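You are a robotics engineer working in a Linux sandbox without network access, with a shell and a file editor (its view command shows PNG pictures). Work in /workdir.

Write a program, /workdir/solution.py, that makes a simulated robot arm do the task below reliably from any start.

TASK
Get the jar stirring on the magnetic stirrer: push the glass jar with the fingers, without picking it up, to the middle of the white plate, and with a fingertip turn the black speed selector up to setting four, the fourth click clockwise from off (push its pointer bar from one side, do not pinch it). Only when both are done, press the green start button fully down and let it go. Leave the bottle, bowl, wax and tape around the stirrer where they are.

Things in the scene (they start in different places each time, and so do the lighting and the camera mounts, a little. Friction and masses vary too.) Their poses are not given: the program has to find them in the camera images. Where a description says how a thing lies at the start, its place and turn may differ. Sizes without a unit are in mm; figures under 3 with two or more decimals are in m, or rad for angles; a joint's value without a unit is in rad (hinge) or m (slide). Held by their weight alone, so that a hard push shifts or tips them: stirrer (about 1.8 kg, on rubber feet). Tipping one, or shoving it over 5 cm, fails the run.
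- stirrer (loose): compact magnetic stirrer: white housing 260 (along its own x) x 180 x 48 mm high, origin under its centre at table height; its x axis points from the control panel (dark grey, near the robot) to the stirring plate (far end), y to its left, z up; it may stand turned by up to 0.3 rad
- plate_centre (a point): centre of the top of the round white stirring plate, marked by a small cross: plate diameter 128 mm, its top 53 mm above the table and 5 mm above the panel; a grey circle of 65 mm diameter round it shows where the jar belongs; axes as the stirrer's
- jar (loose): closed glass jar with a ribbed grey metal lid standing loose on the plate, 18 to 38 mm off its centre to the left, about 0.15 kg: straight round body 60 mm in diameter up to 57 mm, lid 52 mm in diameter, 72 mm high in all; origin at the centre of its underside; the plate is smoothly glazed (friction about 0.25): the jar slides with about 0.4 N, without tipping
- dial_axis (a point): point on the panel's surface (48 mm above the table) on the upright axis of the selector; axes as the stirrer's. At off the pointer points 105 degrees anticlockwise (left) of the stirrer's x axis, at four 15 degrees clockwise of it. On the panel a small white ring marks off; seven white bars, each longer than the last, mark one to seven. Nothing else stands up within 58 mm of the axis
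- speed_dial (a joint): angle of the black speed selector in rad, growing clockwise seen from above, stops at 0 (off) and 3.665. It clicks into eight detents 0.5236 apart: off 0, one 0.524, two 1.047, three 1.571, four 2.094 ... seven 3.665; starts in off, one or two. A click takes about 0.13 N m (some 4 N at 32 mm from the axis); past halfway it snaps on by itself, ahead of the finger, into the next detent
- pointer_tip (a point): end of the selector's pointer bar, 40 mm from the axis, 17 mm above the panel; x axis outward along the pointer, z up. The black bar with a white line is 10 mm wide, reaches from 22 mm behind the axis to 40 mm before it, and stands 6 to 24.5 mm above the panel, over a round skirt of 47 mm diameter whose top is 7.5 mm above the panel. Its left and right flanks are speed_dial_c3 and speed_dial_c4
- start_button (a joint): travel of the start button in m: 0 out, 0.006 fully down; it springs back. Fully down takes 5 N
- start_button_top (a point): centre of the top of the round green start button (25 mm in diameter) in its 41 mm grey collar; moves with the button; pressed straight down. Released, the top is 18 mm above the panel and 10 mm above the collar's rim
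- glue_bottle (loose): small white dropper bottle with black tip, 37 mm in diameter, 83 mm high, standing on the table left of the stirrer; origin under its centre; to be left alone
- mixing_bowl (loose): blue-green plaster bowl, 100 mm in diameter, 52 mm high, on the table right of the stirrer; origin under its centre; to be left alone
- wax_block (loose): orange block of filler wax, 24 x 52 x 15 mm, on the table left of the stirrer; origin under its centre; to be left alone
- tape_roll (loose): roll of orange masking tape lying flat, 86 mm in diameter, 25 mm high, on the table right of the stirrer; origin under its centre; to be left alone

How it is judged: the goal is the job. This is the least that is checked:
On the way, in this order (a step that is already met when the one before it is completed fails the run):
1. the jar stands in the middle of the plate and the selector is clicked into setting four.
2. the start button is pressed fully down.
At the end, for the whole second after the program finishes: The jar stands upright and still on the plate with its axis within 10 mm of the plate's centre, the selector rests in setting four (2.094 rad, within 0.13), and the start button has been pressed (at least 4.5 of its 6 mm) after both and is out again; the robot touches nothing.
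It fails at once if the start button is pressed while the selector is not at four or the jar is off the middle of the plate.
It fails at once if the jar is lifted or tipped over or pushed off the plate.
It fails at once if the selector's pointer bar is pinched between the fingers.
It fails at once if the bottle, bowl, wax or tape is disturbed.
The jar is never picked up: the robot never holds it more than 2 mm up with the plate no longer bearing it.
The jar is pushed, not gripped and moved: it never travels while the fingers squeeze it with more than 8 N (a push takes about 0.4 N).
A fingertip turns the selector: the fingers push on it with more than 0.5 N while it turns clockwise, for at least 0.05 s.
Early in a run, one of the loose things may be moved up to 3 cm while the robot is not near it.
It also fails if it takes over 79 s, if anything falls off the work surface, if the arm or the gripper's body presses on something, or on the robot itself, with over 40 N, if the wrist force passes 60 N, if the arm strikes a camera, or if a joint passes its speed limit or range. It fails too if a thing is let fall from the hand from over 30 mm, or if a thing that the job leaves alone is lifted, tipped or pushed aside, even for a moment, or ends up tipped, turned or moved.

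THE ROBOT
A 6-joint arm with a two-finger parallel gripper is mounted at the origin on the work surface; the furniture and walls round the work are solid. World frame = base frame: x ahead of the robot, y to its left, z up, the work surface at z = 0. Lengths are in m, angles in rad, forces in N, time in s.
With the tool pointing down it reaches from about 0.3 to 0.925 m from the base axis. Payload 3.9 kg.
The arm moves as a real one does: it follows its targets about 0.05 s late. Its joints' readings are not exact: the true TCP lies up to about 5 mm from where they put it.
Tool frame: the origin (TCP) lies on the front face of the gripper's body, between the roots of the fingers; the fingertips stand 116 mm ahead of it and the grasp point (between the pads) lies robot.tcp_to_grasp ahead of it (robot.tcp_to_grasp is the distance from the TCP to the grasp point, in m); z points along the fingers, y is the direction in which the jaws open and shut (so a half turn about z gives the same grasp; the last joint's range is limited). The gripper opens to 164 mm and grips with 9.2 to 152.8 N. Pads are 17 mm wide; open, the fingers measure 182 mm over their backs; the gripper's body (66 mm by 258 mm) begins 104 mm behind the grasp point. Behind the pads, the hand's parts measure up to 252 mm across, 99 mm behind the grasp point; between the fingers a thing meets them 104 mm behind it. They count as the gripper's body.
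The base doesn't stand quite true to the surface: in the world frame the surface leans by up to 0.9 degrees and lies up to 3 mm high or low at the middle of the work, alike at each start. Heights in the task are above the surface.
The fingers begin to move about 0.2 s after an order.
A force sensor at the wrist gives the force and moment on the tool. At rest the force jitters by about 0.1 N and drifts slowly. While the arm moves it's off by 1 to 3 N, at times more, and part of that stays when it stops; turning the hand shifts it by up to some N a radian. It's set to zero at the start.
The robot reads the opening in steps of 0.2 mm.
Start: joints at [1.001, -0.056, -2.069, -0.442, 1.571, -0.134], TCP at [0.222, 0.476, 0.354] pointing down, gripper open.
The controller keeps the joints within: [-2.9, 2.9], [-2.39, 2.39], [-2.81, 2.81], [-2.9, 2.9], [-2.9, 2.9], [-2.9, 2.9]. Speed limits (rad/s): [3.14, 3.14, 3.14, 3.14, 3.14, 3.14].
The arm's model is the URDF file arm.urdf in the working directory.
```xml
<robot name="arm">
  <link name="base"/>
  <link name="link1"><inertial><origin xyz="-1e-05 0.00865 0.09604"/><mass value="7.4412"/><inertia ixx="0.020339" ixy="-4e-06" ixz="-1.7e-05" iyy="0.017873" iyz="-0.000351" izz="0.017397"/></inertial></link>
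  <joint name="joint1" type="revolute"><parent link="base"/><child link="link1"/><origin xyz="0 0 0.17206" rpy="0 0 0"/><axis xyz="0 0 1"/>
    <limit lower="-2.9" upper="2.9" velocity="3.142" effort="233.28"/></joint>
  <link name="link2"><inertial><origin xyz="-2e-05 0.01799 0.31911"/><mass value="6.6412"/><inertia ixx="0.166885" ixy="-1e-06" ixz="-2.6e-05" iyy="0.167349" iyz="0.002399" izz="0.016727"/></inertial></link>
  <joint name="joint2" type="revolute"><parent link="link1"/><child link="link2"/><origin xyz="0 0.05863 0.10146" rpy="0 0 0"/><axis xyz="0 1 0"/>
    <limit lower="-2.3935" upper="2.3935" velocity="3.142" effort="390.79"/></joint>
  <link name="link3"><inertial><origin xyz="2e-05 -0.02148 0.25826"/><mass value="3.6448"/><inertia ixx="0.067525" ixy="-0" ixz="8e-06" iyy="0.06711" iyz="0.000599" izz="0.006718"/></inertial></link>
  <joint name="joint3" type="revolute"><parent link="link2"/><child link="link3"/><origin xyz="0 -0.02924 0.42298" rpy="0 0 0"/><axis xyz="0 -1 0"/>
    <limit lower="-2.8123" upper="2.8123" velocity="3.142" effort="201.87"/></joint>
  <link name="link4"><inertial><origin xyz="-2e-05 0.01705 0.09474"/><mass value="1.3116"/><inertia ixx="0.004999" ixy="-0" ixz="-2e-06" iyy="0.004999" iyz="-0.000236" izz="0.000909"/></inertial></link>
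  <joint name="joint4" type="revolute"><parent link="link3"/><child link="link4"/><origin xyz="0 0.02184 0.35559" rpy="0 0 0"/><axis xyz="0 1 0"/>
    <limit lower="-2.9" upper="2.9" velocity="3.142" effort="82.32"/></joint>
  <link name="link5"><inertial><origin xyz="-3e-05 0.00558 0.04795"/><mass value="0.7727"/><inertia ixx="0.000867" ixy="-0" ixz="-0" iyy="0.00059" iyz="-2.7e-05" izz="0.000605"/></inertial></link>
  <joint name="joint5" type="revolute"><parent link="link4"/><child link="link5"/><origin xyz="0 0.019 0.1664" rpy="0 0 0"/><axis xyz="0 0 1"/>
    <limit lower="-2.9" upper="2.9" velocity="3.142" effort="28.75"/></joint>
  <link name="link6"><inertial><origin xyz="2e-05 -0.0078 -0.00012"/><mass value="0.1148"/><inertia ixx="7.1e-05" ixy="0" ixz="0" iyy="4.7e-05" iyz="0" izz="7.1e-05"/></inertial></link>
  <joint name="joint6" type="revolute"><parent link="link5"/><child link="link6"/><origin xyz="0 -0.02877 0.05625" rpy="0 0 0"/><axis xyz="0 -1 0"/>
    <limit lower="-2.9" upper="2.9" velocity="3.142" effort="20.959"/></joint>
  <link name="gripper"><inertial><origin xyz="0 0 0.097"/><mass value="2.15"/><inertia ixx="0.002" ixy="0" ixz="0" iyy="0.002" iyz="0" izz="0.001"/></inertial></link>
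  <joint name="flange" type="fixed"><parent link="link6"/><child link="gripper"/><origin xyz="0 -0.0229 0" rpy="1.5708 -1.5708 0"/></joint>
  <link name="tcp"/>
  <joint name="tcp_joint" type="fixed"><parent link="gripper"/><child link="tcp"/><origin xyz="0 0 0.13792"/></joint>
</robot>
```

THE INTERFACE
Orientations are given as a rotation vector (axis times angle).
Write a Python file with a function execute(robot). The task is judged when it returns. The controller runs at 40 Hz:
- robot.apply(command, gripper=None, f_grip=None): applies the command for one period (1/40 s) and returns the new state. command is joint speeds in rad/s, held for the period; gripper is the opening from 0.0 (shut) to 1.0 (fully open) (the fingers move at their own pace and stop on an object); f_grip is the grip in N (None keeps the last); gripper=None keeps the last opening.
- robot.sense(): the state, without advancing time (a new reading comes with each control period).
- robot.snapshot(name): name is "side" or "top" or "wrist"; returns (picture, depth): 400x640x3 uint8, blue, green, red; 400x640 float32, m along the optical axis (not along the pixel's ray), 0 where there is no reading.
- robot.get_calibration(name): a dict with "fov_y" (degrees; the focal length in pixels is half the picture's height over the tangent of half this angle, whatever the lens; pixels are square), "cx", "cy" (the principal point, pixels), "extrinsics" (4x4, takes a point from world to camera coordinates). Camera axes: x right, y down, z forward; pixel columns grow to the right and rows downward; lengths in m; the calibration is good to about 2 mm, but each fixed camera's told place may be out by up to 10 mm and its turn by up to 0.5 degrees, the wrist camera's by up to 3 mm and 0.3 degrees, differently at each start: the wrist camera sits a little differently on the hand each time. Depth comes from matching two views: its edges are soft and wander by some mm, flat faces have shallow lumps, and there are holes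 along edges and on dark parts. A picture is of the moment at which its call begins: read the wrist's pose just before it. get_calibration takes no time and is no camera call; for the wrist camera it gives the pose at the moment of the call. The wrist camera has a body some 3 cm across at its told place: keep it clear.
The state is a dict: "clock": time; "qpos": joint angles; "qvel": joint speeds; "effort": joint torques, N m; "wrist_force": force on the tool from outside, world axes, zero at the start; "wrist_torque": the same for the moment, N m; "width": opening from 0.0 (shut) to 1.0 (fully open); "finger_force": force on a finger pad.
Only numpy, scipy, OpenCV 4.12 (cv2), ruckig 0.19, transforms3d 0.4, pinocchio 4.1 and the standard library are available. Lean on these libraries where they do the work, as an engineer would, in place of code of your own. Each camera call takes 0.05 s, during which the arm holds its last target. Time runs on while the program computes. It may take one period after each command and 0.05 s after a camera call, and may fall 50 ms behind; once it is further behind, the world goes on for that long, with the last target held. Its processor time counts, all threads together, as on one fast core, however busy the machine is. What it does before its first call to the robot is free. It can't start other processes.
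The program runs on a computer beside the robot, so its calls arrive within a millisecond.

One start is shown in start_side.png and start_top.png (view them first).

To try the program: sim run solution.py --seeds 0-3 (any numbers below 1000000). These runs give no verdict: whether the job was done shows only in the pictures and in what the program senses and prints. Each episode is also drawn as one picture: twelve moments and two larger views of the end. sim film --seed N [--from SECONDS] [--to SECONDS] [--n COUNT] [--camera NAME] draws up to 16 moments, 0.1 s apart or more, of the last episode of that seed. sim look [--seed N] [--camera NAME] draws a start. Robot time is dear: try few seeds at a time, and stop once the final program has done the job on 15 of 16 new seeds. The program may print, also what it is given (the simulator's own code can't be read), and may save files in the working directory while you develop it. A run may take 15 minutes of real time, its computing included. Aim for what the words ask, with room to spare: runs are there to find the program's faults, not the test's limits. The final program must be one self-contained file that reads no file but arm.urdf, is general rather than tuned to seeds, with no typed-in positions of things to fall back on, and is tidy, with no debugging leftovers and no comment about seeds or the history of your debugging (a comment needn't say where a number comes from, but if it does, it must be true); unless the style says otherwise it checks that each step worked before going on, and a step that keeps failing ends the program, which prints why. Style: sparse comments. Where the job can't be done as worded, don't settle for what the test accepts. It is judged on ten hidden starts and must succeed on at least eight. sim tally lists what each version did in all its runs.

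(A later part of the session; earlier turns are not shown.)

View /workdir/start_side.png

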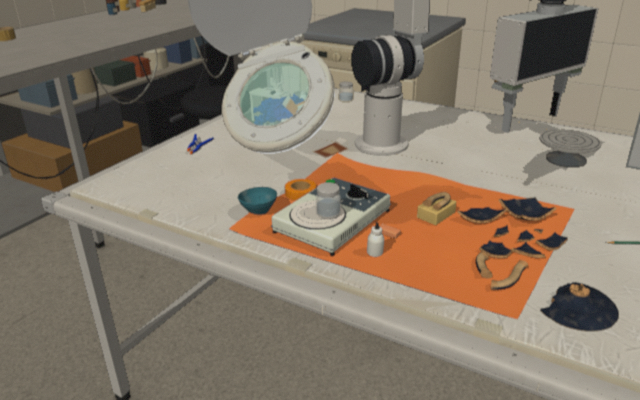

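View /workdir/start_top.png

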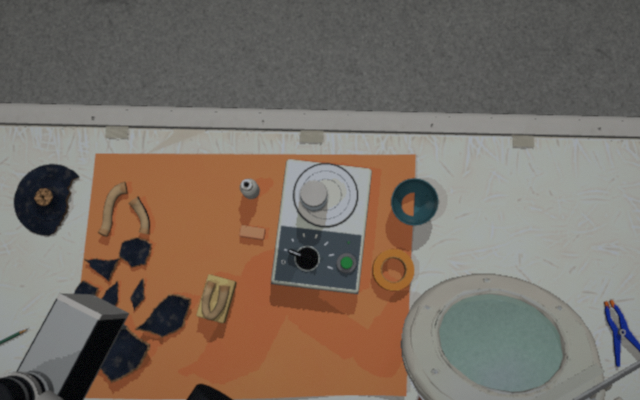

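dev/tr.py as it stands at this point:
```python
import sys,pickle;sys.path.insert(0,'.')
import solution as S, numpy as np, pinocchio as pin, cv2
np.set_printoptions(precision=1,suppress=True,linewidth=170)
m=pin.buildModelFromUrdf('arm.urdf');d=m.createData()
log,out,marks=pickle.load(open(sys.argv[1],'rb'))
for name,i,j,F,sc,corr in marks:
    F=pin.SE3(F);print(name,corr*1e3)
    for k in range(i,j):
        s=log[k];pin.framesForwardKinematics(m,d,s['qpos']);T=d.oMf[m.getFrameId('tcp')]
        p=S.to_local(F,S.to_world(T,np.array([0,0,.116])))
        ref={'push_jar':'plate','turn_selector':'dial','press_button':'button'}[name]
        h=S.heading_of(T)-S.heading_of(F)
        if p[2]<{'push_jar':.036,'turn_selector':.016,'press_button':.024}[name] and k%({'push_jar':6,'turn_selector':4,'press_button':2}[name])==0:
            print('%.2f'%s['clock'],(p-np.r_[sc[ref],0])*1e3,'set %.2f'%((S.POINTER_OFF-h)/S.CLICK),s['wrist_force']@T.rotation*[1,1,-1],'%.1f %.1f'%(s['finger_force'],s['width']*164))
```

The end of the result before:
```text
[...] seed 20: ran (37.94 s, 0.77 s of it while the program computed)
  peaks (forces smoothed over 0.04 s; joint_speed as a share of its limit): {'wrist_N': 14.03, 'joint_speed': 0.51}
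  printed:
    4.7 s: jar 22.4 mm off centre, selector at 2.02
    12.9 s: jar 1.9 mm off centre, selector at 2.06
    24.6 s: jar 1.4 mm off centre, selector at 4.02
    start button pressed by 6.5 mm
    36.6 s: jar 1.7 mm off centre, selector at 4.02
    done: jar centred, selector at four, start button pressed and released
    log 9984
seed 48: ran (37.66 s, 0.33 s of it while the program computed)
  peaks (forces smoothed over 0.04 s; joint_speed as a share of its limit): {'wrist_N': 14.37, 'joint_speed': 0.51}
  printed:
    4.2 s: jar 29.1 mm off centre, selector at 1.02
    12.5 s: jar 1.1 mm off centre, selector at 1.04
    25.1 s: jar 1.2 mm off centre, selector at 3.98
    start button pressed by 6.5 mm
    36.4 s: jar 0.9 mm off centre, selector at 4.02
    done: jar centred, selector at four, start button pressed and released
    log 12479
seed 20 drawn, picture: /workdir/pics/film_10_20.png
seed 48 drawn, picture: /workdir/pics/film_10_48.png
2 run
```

```bash
cd /workdir; python3 dev/tr.py dev/r_12479.pkl | sed -n '/turn_sel/,$p' | awk 'NR%2==1'; sed -n '1,185p;410,560p' solution.py; awk 'length>120' solution.py
```

```text
turn_selector [-1.5  0.6  0. ]
16.66 [-14.8  37.8  14.8] set 2.22 [-0.3 -0.2 -0.3] 0.0 0.5
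16.86 [-14.8  37.8  14.8] set 2.22 [-0.4 -0.3 -0. ] 0.0 0.5
17.06 [-14.8  37.8  14.8] set 2.22 [-0.3 -0.1  0.4] 0.0 0.5
17.26 [-12.5  37.5  14.6] set 2.22 [ 0.  -0.4 -0.2] 0.0 0.5
17.46 [-8.2 36.2 14.8] set 2.22 [-0.6  0.2 -0.3] 0.3 0.5
17.66 [-7.4 35.9 14.7] set 2.22 [-0.7 -2.3  0.1] 1.0 0.5
17.86 [-7.3 35.8 14.7] set 2.22 [-0.7 -2.6 -0.4] 1.1 0.5
18.06 [-6.8 35.8 14.7] set 2.22 [-1.9 -3.4 -0.7] 1.7 0.5
18.26 [-3.5 35.6 14.7] set 2.22 [-4.2 -2.5 -0.3] 1.7 0.5
18.46 [ 1.9 35.7 15.1] set 2.22 [-1.1 -0.6 -0.2] 0.5 0.5
18.66 [ 6.8 35.3 15.2] set 2.22 [-0.4 -0.8 -0. ] 0.0 0.5
18.86 [11.2 33.9 14.9] set 2.22 [-1.6 -0.9  0.7] 0.6 0.5
19.06 [14.9 31.9 14.4] set 2.22 [-3.9 -3.5 -0.7] 1.6 0.5
19.26 [19.2 30.2 14.9] set 2.22 [-1.7 -2.1 -1. ] 0.7 0.5
19.46 [22.8 28.2 15.3] set 2.22 [-0.4 -0.2  0. ] 0.0 0.5
19.66 [25.4 26.1 15. ] set 2.22 [-0.2 -0.5  0. ] 0.0 0.5
19.86 [27.3 24.  14.5] set 2.22 [-2.3 -7.   0.9] 2.3 0.5
20.06 [30.  21.  14.5] set 2.22 [-1.1 -3.8 -1.2] 1.2 0.5
20.26 [33.2 16.7 15.1] set 2.22 [ 0.  -0.3 -0.2] 0.1 0.5
20.46 [34.8 12.9 15. ] set 2.22 [-0.3 -0.3 -0. ] 0.0 0.5
20.66 [35.3 11.1 14.9] set 2.22 [-1.2  0.  -0.2] 0.0 0.5
20.86 [35.2 11.1 14.9] set 2.22 [-1.  -0.2 -0.2] 0.0 0.5
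21.06 [35.3 11.1 14.9] set 2.22 [-1.  -0.4 -0.3] 0.0 0.5
21.26 [34.9 13.4 14.9] set 2.22 [0.  0.  0.4] 0.0 0.5
21.46 [33.  17.9 14.7] set 2.22 [-0.4 -1.1 -0.4] 0.0 0.5
21.66 [32.8 18.7 14.9] set 2.22 [-0.2  0.  -0.7] 0.0 0.5
29.66 [ 0.6 -0.2 23.9] set 2.22 [ 0.1 -0.5 -0. ] 0.0 0.5
29.76 [ 0.6 -0.2 23.3] set 2.22 [-0.3 -0.1  0.3] 0.0 0.5
29.86 [ 0.6 -0.2 22.7] set 2.22 [-0.1 -0.2 -0.2] 0.0 0.5
29.96 [ 0.6 -0.2 22.1] set 2.22 [-0.2 -0.2 -0.3] 0.0 0.5
30.06 [ 0.6 -0.2 21.5] set 2.22 [-0.1 -0.3 -0.1] 0.0 0.5
30.16 [ 0.6 -0.2 20.9] set 2.22 [-0.2 -0.3  0.2] 0.0 0.5
30.26 [ 0.6 -0.2 20.3] set 2.22 [-0.   0.2 -0.3] 0.0 0.5
30.36 [ 0.6 -0.2 19.7] set 2.22 [-0.2 -0.  -0.3] 0.0 0.5
30.46 [ 0.6 -0.2 19.1] set 2.22 [-0.2 -0.2 -0.2] 0.0 0.5
30.56 [ 0.6 -0.2 18.5] set 2.22 [-0.4 -0.4  0. ] 0.0 0.5
30.66 [ 0.7 -0.2 18. ] set 2.22 [-0.9 -0.5  1.3] 0.7 0.5
30.76 [ 0.7 -0.2 17.4] set 2.22 [-1.1 -1.   2. ] 0.9 0.5
30.86 [ 0.7 -0.2 16.8] set 2.22 [-1.  -1.1  2.5] 1.0 0.5
30.96 [ 0.7 -0.2 16.2] set 2.22 [-1.2 -1.4  2.5] 1.2 0.5
31.06 [ 0.8 -0.2 15.6] set 2.22 [-1.1 -1.6  3. ] 1.4 0.5
31.16 [ 0.8 -0.2 15. ] set 2.22 [-1.1 -1.6  3.4] 1.5 0.5
31.26 [ 0.8 -0.2 14.4] set 2.22 [-1.1 -1.5  3.4] 1.7 0.5
31.36 [ 0.8 -0.2 13.8] set 2.22 [-1.3 -1.6  4.1] 1.9 0.5
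31.46 [ 0.8 -0.2 13.2] set 2.22 [-1.1 -1.9  4. ] 2.0 0.5
31.56 [ 0.8 -0.2 12.6] set 2.22 [-1.2 -2.3  4.3] 2.2 0.5
31.66 [ 0.9 -0.2 12. ] set 2.22 [-1.8 -2.8  6.9] 3.5 0.5
31.76 [ 1.  -0.2 11.7] set 2.22 [-4.8 -6.1 12.4] 6.2 0.5
31.86 [ 1.  -0.2 11.7] set 2.22 [-5.1 -5.6 12.4] 6.2 0.5
31.96 [ 1.  -0.2 11.7] set 2.22 [-5.1 -5.5 12.2] 6.2 0.5
32.06 [ 1.  -0.2 11.7] set 2.22 [-5.2 -5.6 12.4] 6.2 0.5
32.16 [ 1.  -0.2 11.8] set 2.22 [-4.6 -5.2 11.5] 5.7 0.5
32.26 [ 0.5 -0.1 12.5] set 2.22 [0.7 1.4 4.6] 2.4 0.5
32.36 [ 0.5 -0.1 14.6] set 2.22 [1.5 2.1 3.3] 1.8 0.5
32.46 [ 0.2 -0.1 17.5] set 2.22 [1.2 0.9 1.4] 0.9 0.5
32.56 [-0.5  0.1 20.1] set 2.22 [-0.5 -0.1 -0.7] 0.0 0.5
32.66 [-0.2  0.1 23.2] set 2.22 [ 0.  -0.3 -0.1] 0.0 0.5
"""Centre the jar on the magnetic stirrer, set the selector to four, press start.

The top camera finds the stirrer roughly; the wrist camera measures it before and after each step.
"""
from dataclasses import dataclass

import cv2
import numpy as np
import pinocchio as pin
from ruckig import InputParameter, Ruckig, Trajectory
from scipy.optimize import least_squares

DT = 1 / 40

# Hand
TCP_TO_TIP = 0.116
FULL_OPENING = 0.164
FINGER_HALF_WIDTH = 0.0085
FINGER_THICKNESS = 0.009

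# Stirrer; heights are above the panel
HOUSING_HALF = np.array([0.130, 0.090])
PANEL_SPAN = (-0.125, -0.015)
PLATE_SPAN = (-0.030, 0.150)
PLATE_TOP = 0.005
PLATE_RIM_RADIUS = 0.065
JAR_RADIUS = 0.030
LID_RADIUS = 0.026
LID_TOP = PLATE_TOP + 0.072
SKIRT_RADIUS = 0.0235
BAR_HALF_WIDTH = 0.005
BAR_TOP = 0.0245
POINTER_OFF = np.radians(105)
CLICK = np.radians(30)
WANTED_SETTING = 4
BUTTON_RADIUS = 0.0125
BUTTON_TOP = 0.018
BUTTON_TRAVEL = 0.006

# Plan
CRUISE_HEIGHT = LID_TOP + 0.040
FIRST_LOOK_HEIGHT = 0.190
PUSH_HEIGHT = PLATE_TOP + 0.028
PUSH_GAP = 0.030
TURN_HEIGHT = 0.0145
TURN_RADIUS = 0.032
STANDOFF = 0.008
PANEL_HEADING = np.pi / 4  # keeps the wide hand and its camera clear of the magnifier lamp
PANEL_LEAN = 0.1  # lifts the arm's wrist away from the lamp and spares the elbow's range
TOUCH_FORCE = 0.4
PRESS_FORCE = 10.0
BUMP_FORCE = 7.0
TURN_FORCE_LIMIT = 13.0
JAR_TOLERANCE = 0.004
POINTER_TOLERANCE = np.radians(6)
ATTEMPTS = 3


class Failure(Exception):
    pass


def rot_z(angle):
    return pin.rpy.rpyToMatrix(0.0, 0.0, float(angle))


def unit(angle):
    return np.array([np.cos(angle), np.sin(angle)])


def to_world(frame, points):
    return points @ frame.rotation.T + frame.translation


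def to_local(frame, points):
    return (points - frame.translation) @ frame.rotation


def heading_of(frame):
    return np.arctan2(frame.rotation[1, 0], frame.rotation[0, 0])


def grid(xs, ys, zs):
    return np.stack(np.meshgrid(xs, ys, zs, indexing="ij"), -1).squeeze()


class Arm:
    """Moves the downward-pointing hand; a pose is (fingertip x, y, z, heading, lean away from the base)."""

    def __init__(self, robot):
        self.robot = robot
        self.model = pin.buildModelFromUrdf("arm.urdf")
        self.data = self.model.createData()
        self.tcp = self.model.getFrameId("tcp")
        self.state = robot.sense()
        self.q = np.array(self.state["qpos"])
        self.opening = 0.0
        tool = self.tool()
        self.pose = np.r_[to_world(tool, np.array([0, 0, TCP_TO_TIP])), heading_of(tool), 0.0]

    def tool(self, q=None):
        q = self.state["qpos"] if q is None else q
        pin.framesForwardKinematics(self.model, self.data, q)
        return self.data.oMf[self.tcp].copy()

    def shifted(self, offset):
        return self.pose + np.r_[offset, 0, 0]

    def solve(self, pose):
        turn = pin.rpy.rpyToMatrix(0.0, float(pose[4]), 0.0) @ rot_z(pose[3]) @ np.diag([1.0, -1.0, -1.0])
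        goal = pin.SE3(turn, pose[:3] - TCP_TO_TIP * turn[:, 2])
        q = self.q
        for _ in range(20):
            error = pin.log6(self.tool(q).actInv(goal)).vector
            if np.linalg.norm(error) < 1e-6:
                if np.all(np.abs(q) < self.model.upperPositionLimit - 0.01):
                    return q
                break
            q = q + np.linalg.solve(pin.computeFrameJacobian(self.model, self.data, q, self.tcp), error)
        raise Failure(f"the arm cannot reach {np.round(pose, 3)}")

    def step(self, pose):
        q = self.solve(pose)
        self.state = self.robot.apply((q - self.q) / DT, gripper=self.opening / FULL_OPENING, f_grip=20.0)
        self.q, self.pose = q, pose

    def hold(self, seconds):
        """Stands still and returns the mean wrist force over the second half of that time."""
        forces = []
        for _ in range(round(seconds / DT)):
            self.step(self.pose)
            forces.append(self.state["wrist_force"])
        return np.mean(forces[len(forces) // 2:], axis=0)

    def await_fingers(self):
        for _ in range(30):
            if abs(self.state["width"] * FULL_OPENING - self.opening) < 0.002:
                return
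            self.hold(0.1)
        raise Failure("the fingers did not reach their opening")

    def follow(self, path, seconds, force_limit=None):
        """Runs path(0..1), `seconds` long at full speed. Returns False if the force limit stops it."""
        rest = self.hold(0.2) if force_limit else None
        timing = InputParameter(1)
        timing.current_position, timing.target_position = [0.0], [seconds]
        timing.max_velocity, timing.max_acceleration, timing.max_jerk = [1.0], [3.5], [25.0]
        profile = Trajectory(1)
        Ruckig(1).calculate(timing, profile)
        for t in np.arange(DT, profile.duration + DT, DT):
            self.step(path(profile.at_time(min(t, profile.duration))[0][0] / seconds))
            if force_limit and np.linalg.norm(self.state["wrist_force"] - rest) > force_limit:
                return False
        return True

    def press(self, depth, force, speed=0.006):
        """Presses down by up to `depth`; returns the travel from first touch until `force` is met, else 0."""
        rest, touched_at = self.hold(0.2), None
        for _ in range(round(depth / speed / DT)):
            self.step(self.shifted([0, 0, -speed * DT]))
            if self.state["finger_force"] < TOUCH_FORCE:
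                touched_at = None
            elif touched_at is None:
                touched_at = self.tool().translation[2]
            if np.linalg.norm(self.state["wrist_force"] - rest) > force:
                self.hold(0.3)
                return 0.0 if touched_at is None else touched_at - self.tool().translation[2]
        return 0.0

    def move(self, goal, speed=0.25, force_limit=None):
        start, change = self.pose, goal - self.pose
        seconds = max(np.linalg.norm(change[:3]) / speed, abs(change[3]) / 1.4, abs(change[4]) / 0.3, DT)
        return self.follow(lambda s: start + s * change, seconds, force_limit)


class View:
    """One picture, with the world point of each pixel (NaN where there is no depth)."""

    def __init__(self, robot, camera, correction=0.0):
        calibration = robot.get_calibration(camera)
        self.image, depth = robot.snapshot(camera)
        self.camera = pin.SE3(np.array(calibration["extrinsics"])).inverse()
        self.camera.translation = self.camera.translation + correction
        self.focal = depth.shape[0] / 2 / np.tan(np.radians(calibration["fov_y"]) / 2)
        self.centre = np.array([calibration["cx"], calibration["cy"]])
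        return View(self.robot, "wrist", self.arm.tool().rotation @ self.correction)

    def retry(self, look):
        for attempt in range(1, ATTEMPTS + 1):
            try:
                return look()
            except Failure:
                if attempt == ATTEMPTS:
                    raise
                self.arm.hold(0.3)

    def approach(self):
        self.frame = self.retry(lambda: find_stirrer(View(self.robot, "top")))
        self.aim_camera(FIRST_LOOK_HEIGHT)
        self.arm.await_fingers()
        self.correction = self.retry(lambda: find_camera_correction(self.wrist_view(), self.arm.tool()))
        self.frame = self.retry(lambda: find_stirrer(self.wrist_view()))

    def survey(self):
        """Looks until two pictures in a row agree, so that nothing is caught while it moves."""
        self.aim_camera(CRUISE_HEIGHT)
        last, trouble = None, "the scene did not keep still"
        for _ in range(8):
            try:
                scene = Scene.seen_in(self.wrist_view())
            except Failure as why:
                last, trouble = None, str(why)
                self.frame = self.retry(lambda: find_stirrer(self.wrist_view()))
                self.aim_camera(FIRST_LOOK_HEIGHT - 0.04)
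                continue
            self.frame = scene.frame
            if (last and np.abs(scene.landmarks() - last.landmarks()).max() < 0.002
                    and abs(scene.pointer - last.pointer) < POINTER_TOLERANCE / 2):
                print(f"{self.robot.sense()['clock']:.1f} s: {scene}")
                return scene
            last = scene
            self.arm.hold(0.1)
        raise Failure(trouble)

    def push_jar(self, scene):
        """Pushes with the edges of the slightly parted fingers, between which the jar cannot veer."""
        direction = (scene.plate - scene.jar) / scene.jar_offset
        lead = FINGER_HALF_WIDTH + np.sqrt(JAR_RADIUS**2 - (PUSH_GAP / 2) ** 2)
        # Either edge of the fingers will do: take the heading that suits the last joint's range.
        easy = -np.pi / 4 - heading_of(self.frame)
        heading = easy + (np.arctan2(direction[1], direction[0]) - easy + np.pi / 2) % np.pi - np.pi / 2
        self.arm.opening = PUSH_GAP
        if self.lower(scene.jar - (lead + STANDOFF) * direction, PUSH_HEIGHT, LID_TOP + 0.01, heading):
            end = self.pose(scene.plate - lead * direction, PUSH_HEIGHT, heading)
            self.arm.move(end, speed=0.025, force_limit=BUMP_FORCE)
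            self.arm.hold(0.2)
            self.back_off(-direction)
        self.rise()
        self.arm.opening = 0.0

    def turn_selector(self, scene):
        """Carries the shut fingertips round the axis, so that the leading one pushes the bar's flank."""
        heading = PANEL_HEADING - heading_of(self.frame)
        goal = POINTER_OFF - WANTED_SETTING * CLICK
        side = np.sign(scene.pointer - goal)
        goal += side * 0.15 * CLICK  # the detent pulls the bar the rest of the way

        def beside_bar(angle, gap=0.0):
            finger = np.abs(unit(angle - heading)) @ [FINGER_THICKNESS, FINGER_HALF_WIDTH]
            aside = side * (BAR_HALF_WIDTH + finger + gap)
            return scene.dial + TURN_RADIUS * unit(angle) + aside * unit(angle + np.pi / 2)

        def sweep(s):
            angle = scene.pointer + s * (goal - scene.pointer)
            return self.pose(beside_bar(angle), TURN_HEIGHT, heading, PANEL_LEAN)

        if self.lower(beside_bar(scene.pointer, STANDOFF), TURN_HEIGHT, BAR_TOP + 0.01, heading, PANEL_LEAN):
            if self.arm.move(sweep(0), speed=0.03, force_limit=TURN_FORCE_LIMIT):
                self.arm.follow(sweep, abs(goal - scene.pointer) / 0.6, TURN_FORCE_LIMIT)
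            self.arm.hold(0.2)
            radial = to_local(self.frame, self.arm.pose[:3])[:2] - scene.dial
            self.back_off(side * unit(np.arctan2(radial[1], radial[0]) + np.pi / 2))
        self.rise()

    def press_button(self, scene):
        """Presses with the shut fingertips; True if the button was felt to reach its stop."""
        heading = PANEL_HEADING - heading_of(self.frame)
        above = BUTTON_TOP + STANDOFF
        travel = 0.0
        if self.lower(scene.button, above, above + 0.01, heading, PANEL_LEAN):
            travel = self.arm.press(2 * STANDOFF + BUTTON_TRAVEL, PRESS_FORCE)
            self.arm.move(self.pose(scene.button, above, heading, PANEL_LEAN), speed=0.03)
        self.rise()
        print(f"start button pressed by {1000 * travel:.1f} mm")
        return travel > 0.85 * BUTTON_TRAVEL

    def run(self):
        self.approach()
        scene = self.survey()
        tries = {}

        def attempt(step, complaint):
            tries[step] = tries.get(step, 0) + 1
            if tries[step] > ATTEMPTS:
                raise Failure(f"{complaint} ({scene})")
            return step(scene)

        pressed = False
        while not pressed:
            if not scene.jar_centred:
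                attempt(self.push_jar, "the jar would not stay in the middle of the plate")
            elif not scene.selector_set:
                attempt(self.turn_selector, "the selector would not click into four")
            else:
                pressed = attempt(self.press_button, "the start button would not go fully down")
            scene = self.survey()

        if scene.jar_offset > 2 * JAR_TOLERANCE or not scene.selector_set:
            raise Failure(f"something shifted while the button was pressed ({scene})")


def execute(robot):
    cv2.setNumThreads(1)
    try:
        Job(robot).run()
        print("done: jar centred, selector at four, start button pressed and released")
    except Failure as why:
        print(f"stopped: {why}")
```

```bash
cd /workdir; sim run solution.py --seeds 1000-1007
```

```text
seed 1000: ran (39.52 s, 0.14 s of it while the program computed)
  peaks (forces smoothed over 0.04 s; joint_speed as a share of its limit): {'wrist_N': 13.64, 'joint_speed': 0.49}
  printed:
    4.4 s: jar 20.4 mm off centre, selector at 0.04
    12.2 s: jar 2.3 mm off centre, selector at 0.04
    26.0 s: jar 2.4 mm off centre, selector at 4.00
    start button pressed by 6.7 mm
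    38.2 s: jar 2.6 mm off centre, selector at 4.02
    done: jar centred, selector at four, start button pressed and released
seed 1001: ran (36.5 s, 0.05 s of it while the program computed)
  peaks (forces smoothed over 0.04 s; joint_speed as a share of its limit): {'wrist_N': 14.8, 'joint_speed': 0.51}
  printed:
    4.2 s: jar 28.7 mm off centre, selector at 2.02
    13.1 s: jar 2.8 mm off centre, selector at 2.04
    24.6 s: jar 3.1 mm off centre, selector at 4.00
    start button pressed by 6.4 mm
    35.2 s: jar 2.6 mm off centre, selector at 4.02
    done: jar centred, selector at four, start button pressed and released
seed 1002: ran (39.26 s, 0.23 s of it while the program computed)
  peaks (forces smoothed over 0.04 s; joint_speed as a share of its limit): {'wrist_N': 16.25, 'joint_speed': 0.51}
  printed:
    4.3 s: jar 30.9 mm off centre, selector at 0.08
    12.6 s: jar 1.3 mm off centre, selector at 0.06
    26.0 s: jar 1.8 mm off centre, selector at 3.98
    start button pressed by 6.6 mm
    38.0 s: jar 1.3 mm off centre, selector at 4.00
    done: jar centred, selector at four, start button pressed and released
seed 1003: ran (37.86 s, 0.23 s of it while the program computed)
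  peaks (forces smoothed over 0.04 s; joint_speed as a share of its limit): {'wrist_N': 15.52, 'joint_speed': 0.51}
  printed:
    4.1 s: jar 28.6 mm off centre, selector at 1.04
    12.6 s: jar 0.5 mm off centre, selector at 1.04
    25.2 s: jar 0.2 mm off centre, selector at 4.00
    start button pressed by 6.6 mm
    36.6 s: jar 0.6 mm off centre, selector at 3.98
    done: jar centred, selector at four, start button pressed and released
seed 1004: ran (39.73 s, 0.13 s of it while the program computed)
  peaks (forces smoothed over 0.04 s; joint_speed as a share of its limit): {'wrist_N': 15.28, 'joint_speed': 0.5}
  printed:
    4.2 s: jar 28.2 mm off centre, selector at 0.02
    12.3 s: jar 1.4 mm off centre, selector at 0.02
    26.0 s: jar 1.2 mm off centre, selector at 4.04
    start button pressed by 6.6 mm
    38.4 s: jar 1.4 mm off centre, selector at 4.04
    done: jar centred, selector at four, start button pressed and released
seed 1005: ran (39.29 s, 0.14 s of it while the program computed)
  peaks (forces smoothed over 0.04 s; joint_speed as a share of its limit): {'wrist_N': 14.29, 'joint_speed': 0.5}
  printed:
    4.1 s: jar 32.5 mm off centre, selector at 0.06
    12.7 s: jar 1.1 mm off centre, selector at 0.06
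    26.2 s: jar 1.0 mm off centre, selector at 4.00
    start button pressed by 6.6 mm
    38.0 s: jar 0.5 mm off centre, selector at 4.00
    done: jar centred, selector at four, start button pressed and released
seed 1006: ran (36.26 s, 0.16 s of it while the program computed)
  peaks (forces smoothed over 0.04 s; joint_speed as a share of its limit): {'wrist_N': 14.75, 'joint_speed': 0.51}
  printed:
    3.9 s: jar 23.5 mm off centre, selector at 1.04
    11.8 s: jar 1.6 mm off centre, selector at 1.06
    24.1 s: jar 1.7 mm off centre, selector at 4.00
    start button pressed by 6.6 mm
    35.0 s: jar 1.7 mm off centre, selector at 4.00
    done: jar centred, selector at four, start button pressed and released
seed 1007: ran (37.43 s, 0.28 s of it while the program computed)
  peaks (forces smoothed over 0.04 s; joint_speed as a share of its limit): {'wrist_N': 15.85, 'joint_speed': 0.52}
  printed:
    4.1 s: jar 26.8 mm off centre, selector at 1.04
    12.8 s: jar 2.0 mm off centre, selector at 1.02
    25.2 s: jar 1.9 mm off centre, selector at 4.02
    start button pressed by 6.6 mm
    36.1 s: jar 2.2 mm off centre, selector at 4.00
    done: jar centred, selector at four, start button pressed and released
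seed 1000 drawn, picture: /workdir/pics/film_18_1000.png
seed 1001 drawn, picture: /workdir/pics/film_18_1001.png
seed 1002 drawn, picture: /workdir/pics/film_18_1002.png
seed 1003 drawn, picture: /workdir/pics/film_18_1003.png
seed 1004 drawn, picture: /workdir/pics/film_18_1004.png
seed 1005 drawn, picture: /workdir/pics/film_18_1005.png
seed 1006 drawn, picture: /workdir/pics/film_18_1006.png
seed 1007 drawn, picture: /workdir/pics/film_18_1007.png
8 run
```

```bash
cd /workdir; python3 -c "
import cv2,numpy as np
a=[cv2.imread(f'pics/film_18_{i}.png') for i in range(1000,1008)]
t=[np.hstack([cv2.resize(x[:225,:300],(400,300)),cv2.resize(x[450:675,900:],(400,300)),x[690:990,80:520],x[790:1090,780:1120]]) for x in a]
cv2.imwrite('dev/v.png',np.vstack(t[:4]));cv2.imwrite('dev/w.png',np.vstack(t[4:]))"
```

View /workdir/dev/v.png

View /workdir/dev/w.png

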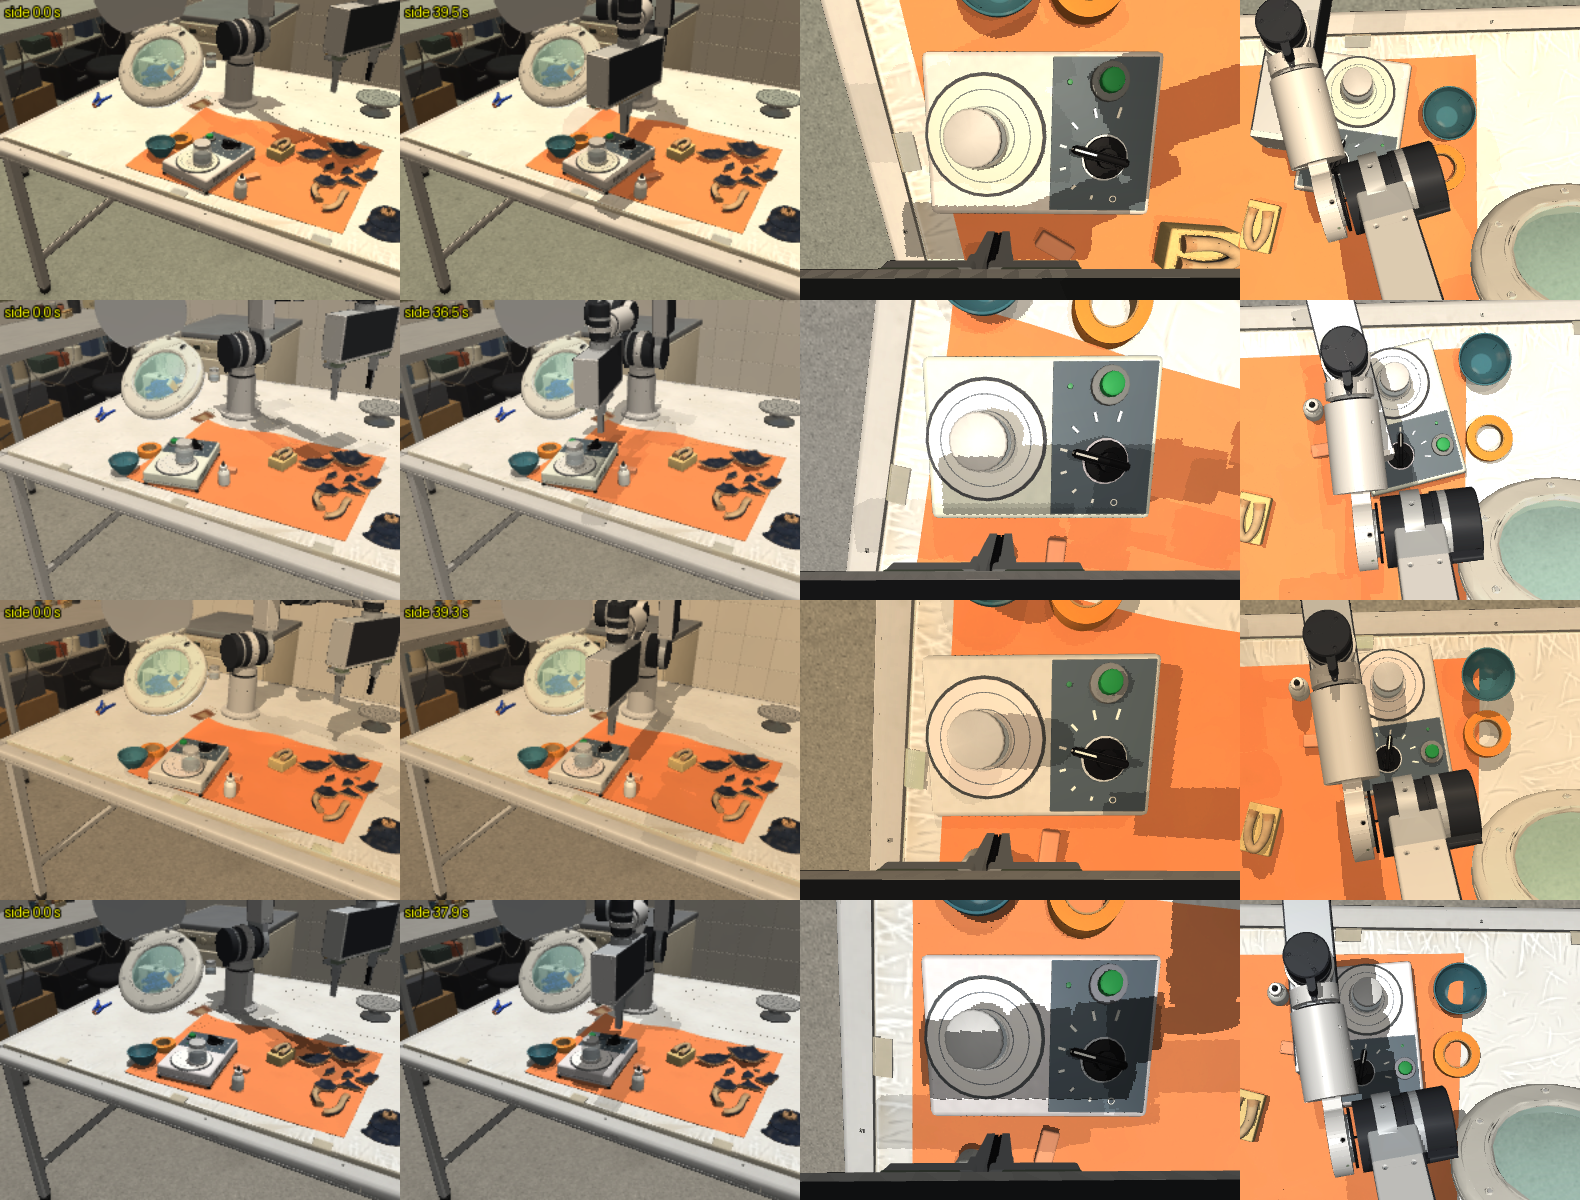

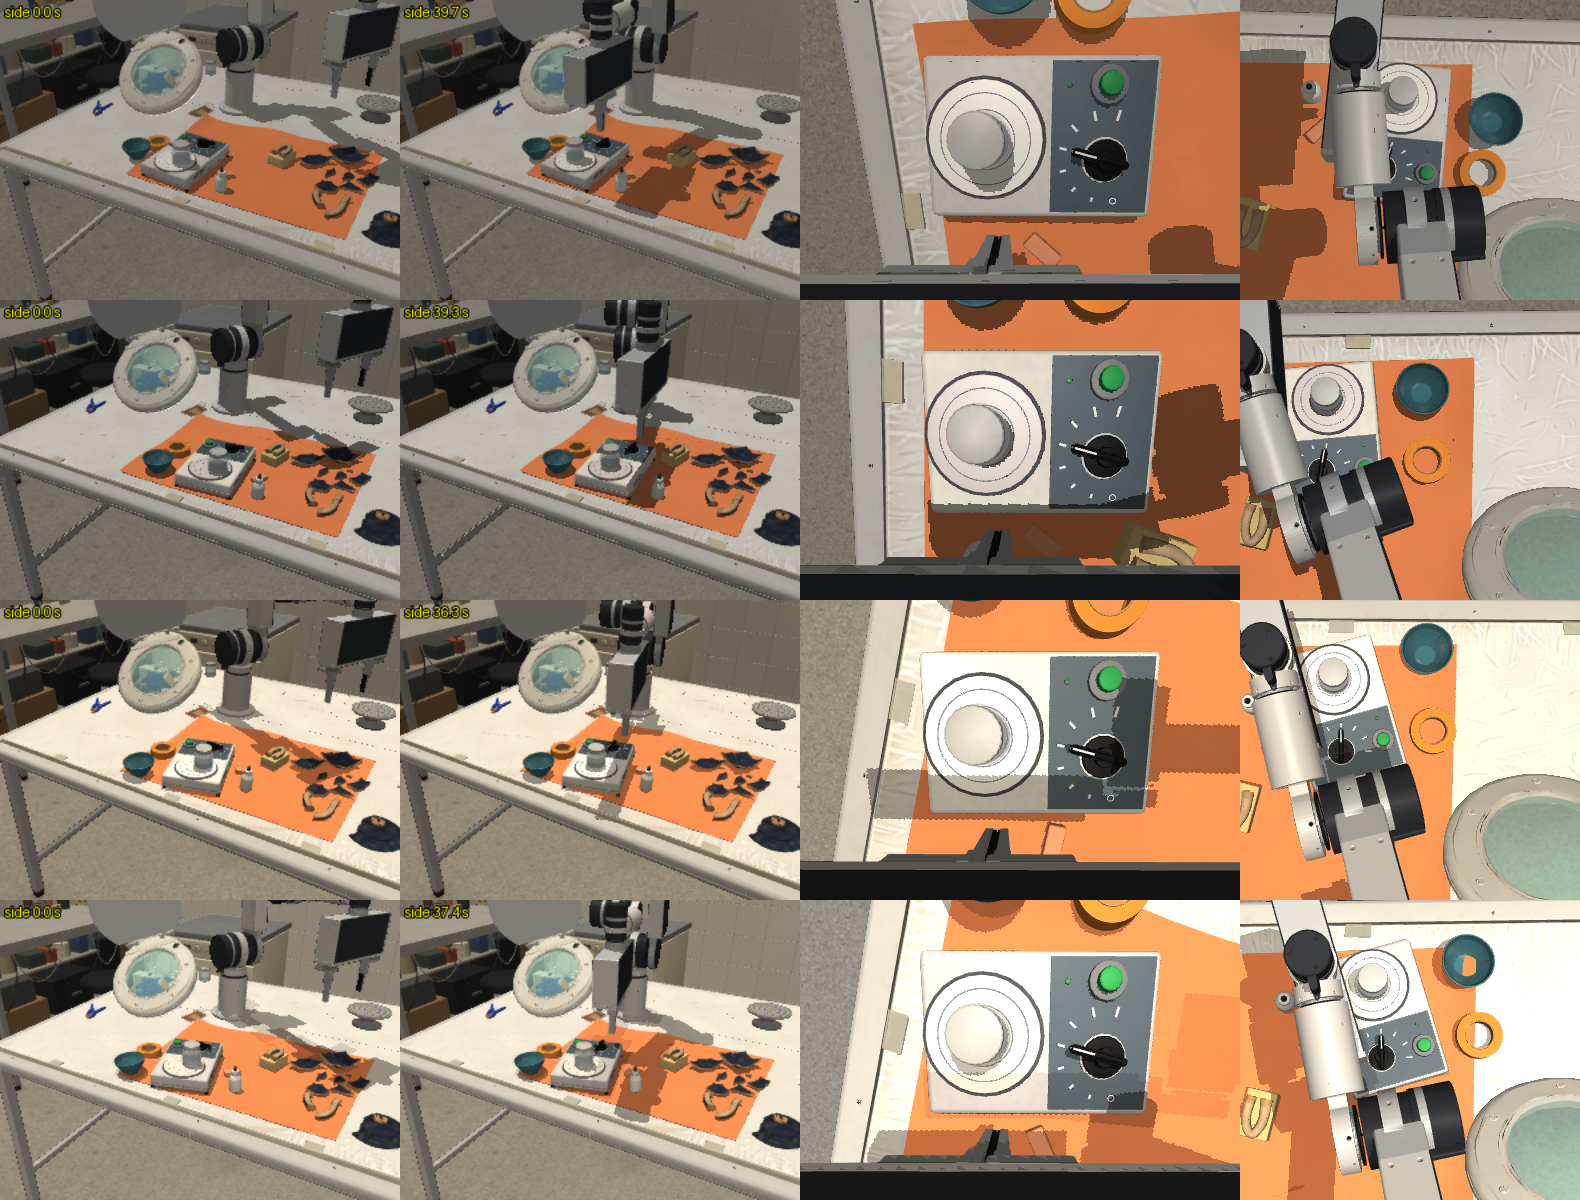

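```bash
cd /workdir; sim run solution.py --seeds 52000-52007 | grep -v drawn; python3 -c "
import cv2,numpy as np,glob
a=[cv2.imread(glob.glob(f'pics/film_*_{i}.png')[0]) for i in range(52000,52008)]
t=[np.hstack([x[75:225,70:300],x[525:675,970:]]) for x in a]
t=[np.hstack([cv2.resize(y,(920,300)),x[690:990,80:520]]) for x,y in zip(a,t)]
cv2.imwrite('dev/v.png',np.vstack(t[:4]));cv2.imwrite('dev/w.png',np.vstack(t[4:]))"; sim tally
```

View /workdir/dev/v.png

View /workdir/dev/w.png

```text
seed 52000: ran (38.27 s, 0.19 s of it while the program computed)
  peaks (forces smoothed over 0.04 s; joint_speed as a share of its limit): {'wrist_N': 15.23, 'joint_speed': 0.49}
  printed:
    4.3 s: jar 21.8 mm off centre, selector at 1.06
    12.4 s: jar 1.4 mm off centre, selector at 1.08
    25.2 s: jar 1.2 mm off centre, selector at 4.02
    start button pressed by 6.6 mm
    37.0 s: jar 1.5 mm off centre, selector at 3.98
    done: jar centred, selector at four, start button pressed and released
seed 52001: ran (37.74 s, 0.49 s of it while the program computed)
  peaks (forces smoothed over 0.04 s; joint_speed as a share of its limit): {'wrist_N': 14.73, 'joint_speed': 0.52}
  printed:
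    4.4 s: jar 24.4 mm off centre, selector at 1.04
    12.7 s: jar 1.7 mm off centre, selector at 1.02
    25.1 s: jar 1.1 mm off centre, selector at 4.00
    start button pressed by 6.5 mm
    36.4 s: jar 1.3 mm off centre, selector at 4.00
    done: jar centred, selector at four, start button pressed and released
seed 52002: ran (37.83 s, 0.3 s of it while the program computed)
  peaks (forces smoothed over 0.04 s; joint_speed as a share of its limit): {'wrist_N': 14.71, 'joint_speed': 0.51}
  printed:
    4.1 s: jar 29.5 mm off centre, selector at 1.04
    12.9 s: jar 1.4 mm off centre, selector at 1.02
    25.6 s: jar 1.4 mm off centre, selector at 4.00
    start button pressed by 6.6 mm
    36.5 s: jar 0.8 mm off centre, selector at 4.00
    done: jar centred, selector at four, start button pressed and released
seed 52003: ran (39.46 s, 0.21 s of it while the program computed)
  peaks (forces smoothed over 0.04 s; joint_speed as a share of its limit): {'wrist_N': 14.53, 'joint_speed': 0.48}
  printed:
    4.3 s: jar 26.9 mm off centre, selector at 0.04
    12.7 s: jar 0.5 mm off centre, selector at 0.02
    26.4 s: jar 0.8 mm off centre, selector at 4.00
    start button pressed by 6.6 mm
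    38.2 s: jar 0.2 mm off centre, selector at 4.00
    done: jar centred, selector at four, start button pressed and released
seed 52004: ran (55.01 s, 0.11 s of it while the program computed)
  peaks (forces smoothed over 0.04 s; joint_speed as a share of its limit): {'wrist_N': 5.28, 'joint_speed': 0.46}
  printed:
    4.0 s: jar 30.5 mm off centre, selector at 0.00
    12.9 s: jar 1.9 mm off centre, selector at 0.04
    26.3 s: jar 1.1 mm off centre, selector at 0.02
    39.9 s: jar 1.6 mm off centre, selector at 0.04
    53.7 s: jar 1.8 mm off centre, selector at 0.04
    stopped: the selector would not click into four (jar 1.8 mm off centre, selector at 0.04)
seed 52005: ran (39.11 s, 0.23 s of it while the program computed)
  peaks (forces smoothed over 0.04 s; joint_speed as a share of its limit): {'wrist_N': 15.34, 'joint_speed': 0.48}
  printed:
    4.4 s: jar 24.0 mm off centre, selector at 1.04
    12.3 s: jar 0.5 mm off centre, selector at 1.04
    25.5 s: jar 0.8 mm off centre, selector at 4.00
    start button pressed by 6.5 mm
    37.8 s: jar 1.0 mm off centre, selector at 4.00
    done: jar centred, selector at four, start button pressed and released
seed 52006: ran (38.83 s, 0.31 s of it while the program computed)
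  peaks (forces smoothed over 0.04 s; joint_speed as a share of its limit): {'wrist_N': 15.44, 'joint_speed': 0.49}
  printed:
    4.3 s: jar 27.8 mm off centre, selector at 1.02
    12.5 s: jar 1.9 mm off centre, selector at 1.00
    25.6 s: jar 2.0 mm off centre, selector at 4.02
    start button pressed by 6.6 mm
    37.5 s: jar 2.3 mm off centre, selector at 4.02
    done: jar centred, selector at four, start button pressed and released
seed 52007: ran (38.9 s, 0.5 s of it while the program computed)
  peaks (forces smoothed over 0.04 s; joint_speed as a share of its limit): {'wrist_N': 15.03, 'joint_speed': 0.5}
  printed:
    4.4 s: jar 30.6 mm off centre, selector at 0.02
    12.7 s: jar 0.7 mm off centre, selector at 0.02
    26.2 s: jar 0.5 mm off centre, selector at 4.00
    start button pressed by 6.5 mm
    37.6 s: jar 0.4 mm off centre, selector at 4.02
    done: jar centred, selector at four, start button pressed and released
8 run
version 1, dev/probe0.py: 1 runs, on seeds 0; peak wrist force 0 N, highest fall 0 mm, largest shift of a thing to be left alone 0 mm
version 2, dev/probe1.py: 2 runs, on seeds 2,6; peak wrist force 2 N, highest fall 0 mm, largest shift of a thing to be left alone 0 mm
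version 3, dev/logged.py: 2 runs, on seeds 2,5; peak wrist force 17 N, highest fall 0 mm, largest shift of a thing to be left alone 0 mm
version 4, dev/fault.py: 1 runs, on seeds 3; peak wrist force 16 N, highest fall 0 mm, largest shift of a thing to be left alone 0 mm
version 5, dev/logged.py: 2 runs, on seeds 5,20; peak wrist force 17 N, highest fall 0 mm, largest shift of a thing to be left alone 0 mm
version 6, dev/logged.py: 2 runs, on seeds 20,48; peak wrist force 14 N, highest fall 0 mm, largest shift of a thing to be left alone 0 mm
version 7, solution.py as it stands: 16 runs, on seeds 1000-1007,52000-52007; peak wrist force 16 N, highest fall 0 mm, largest shift of a thing to be left alone 1 mm
```

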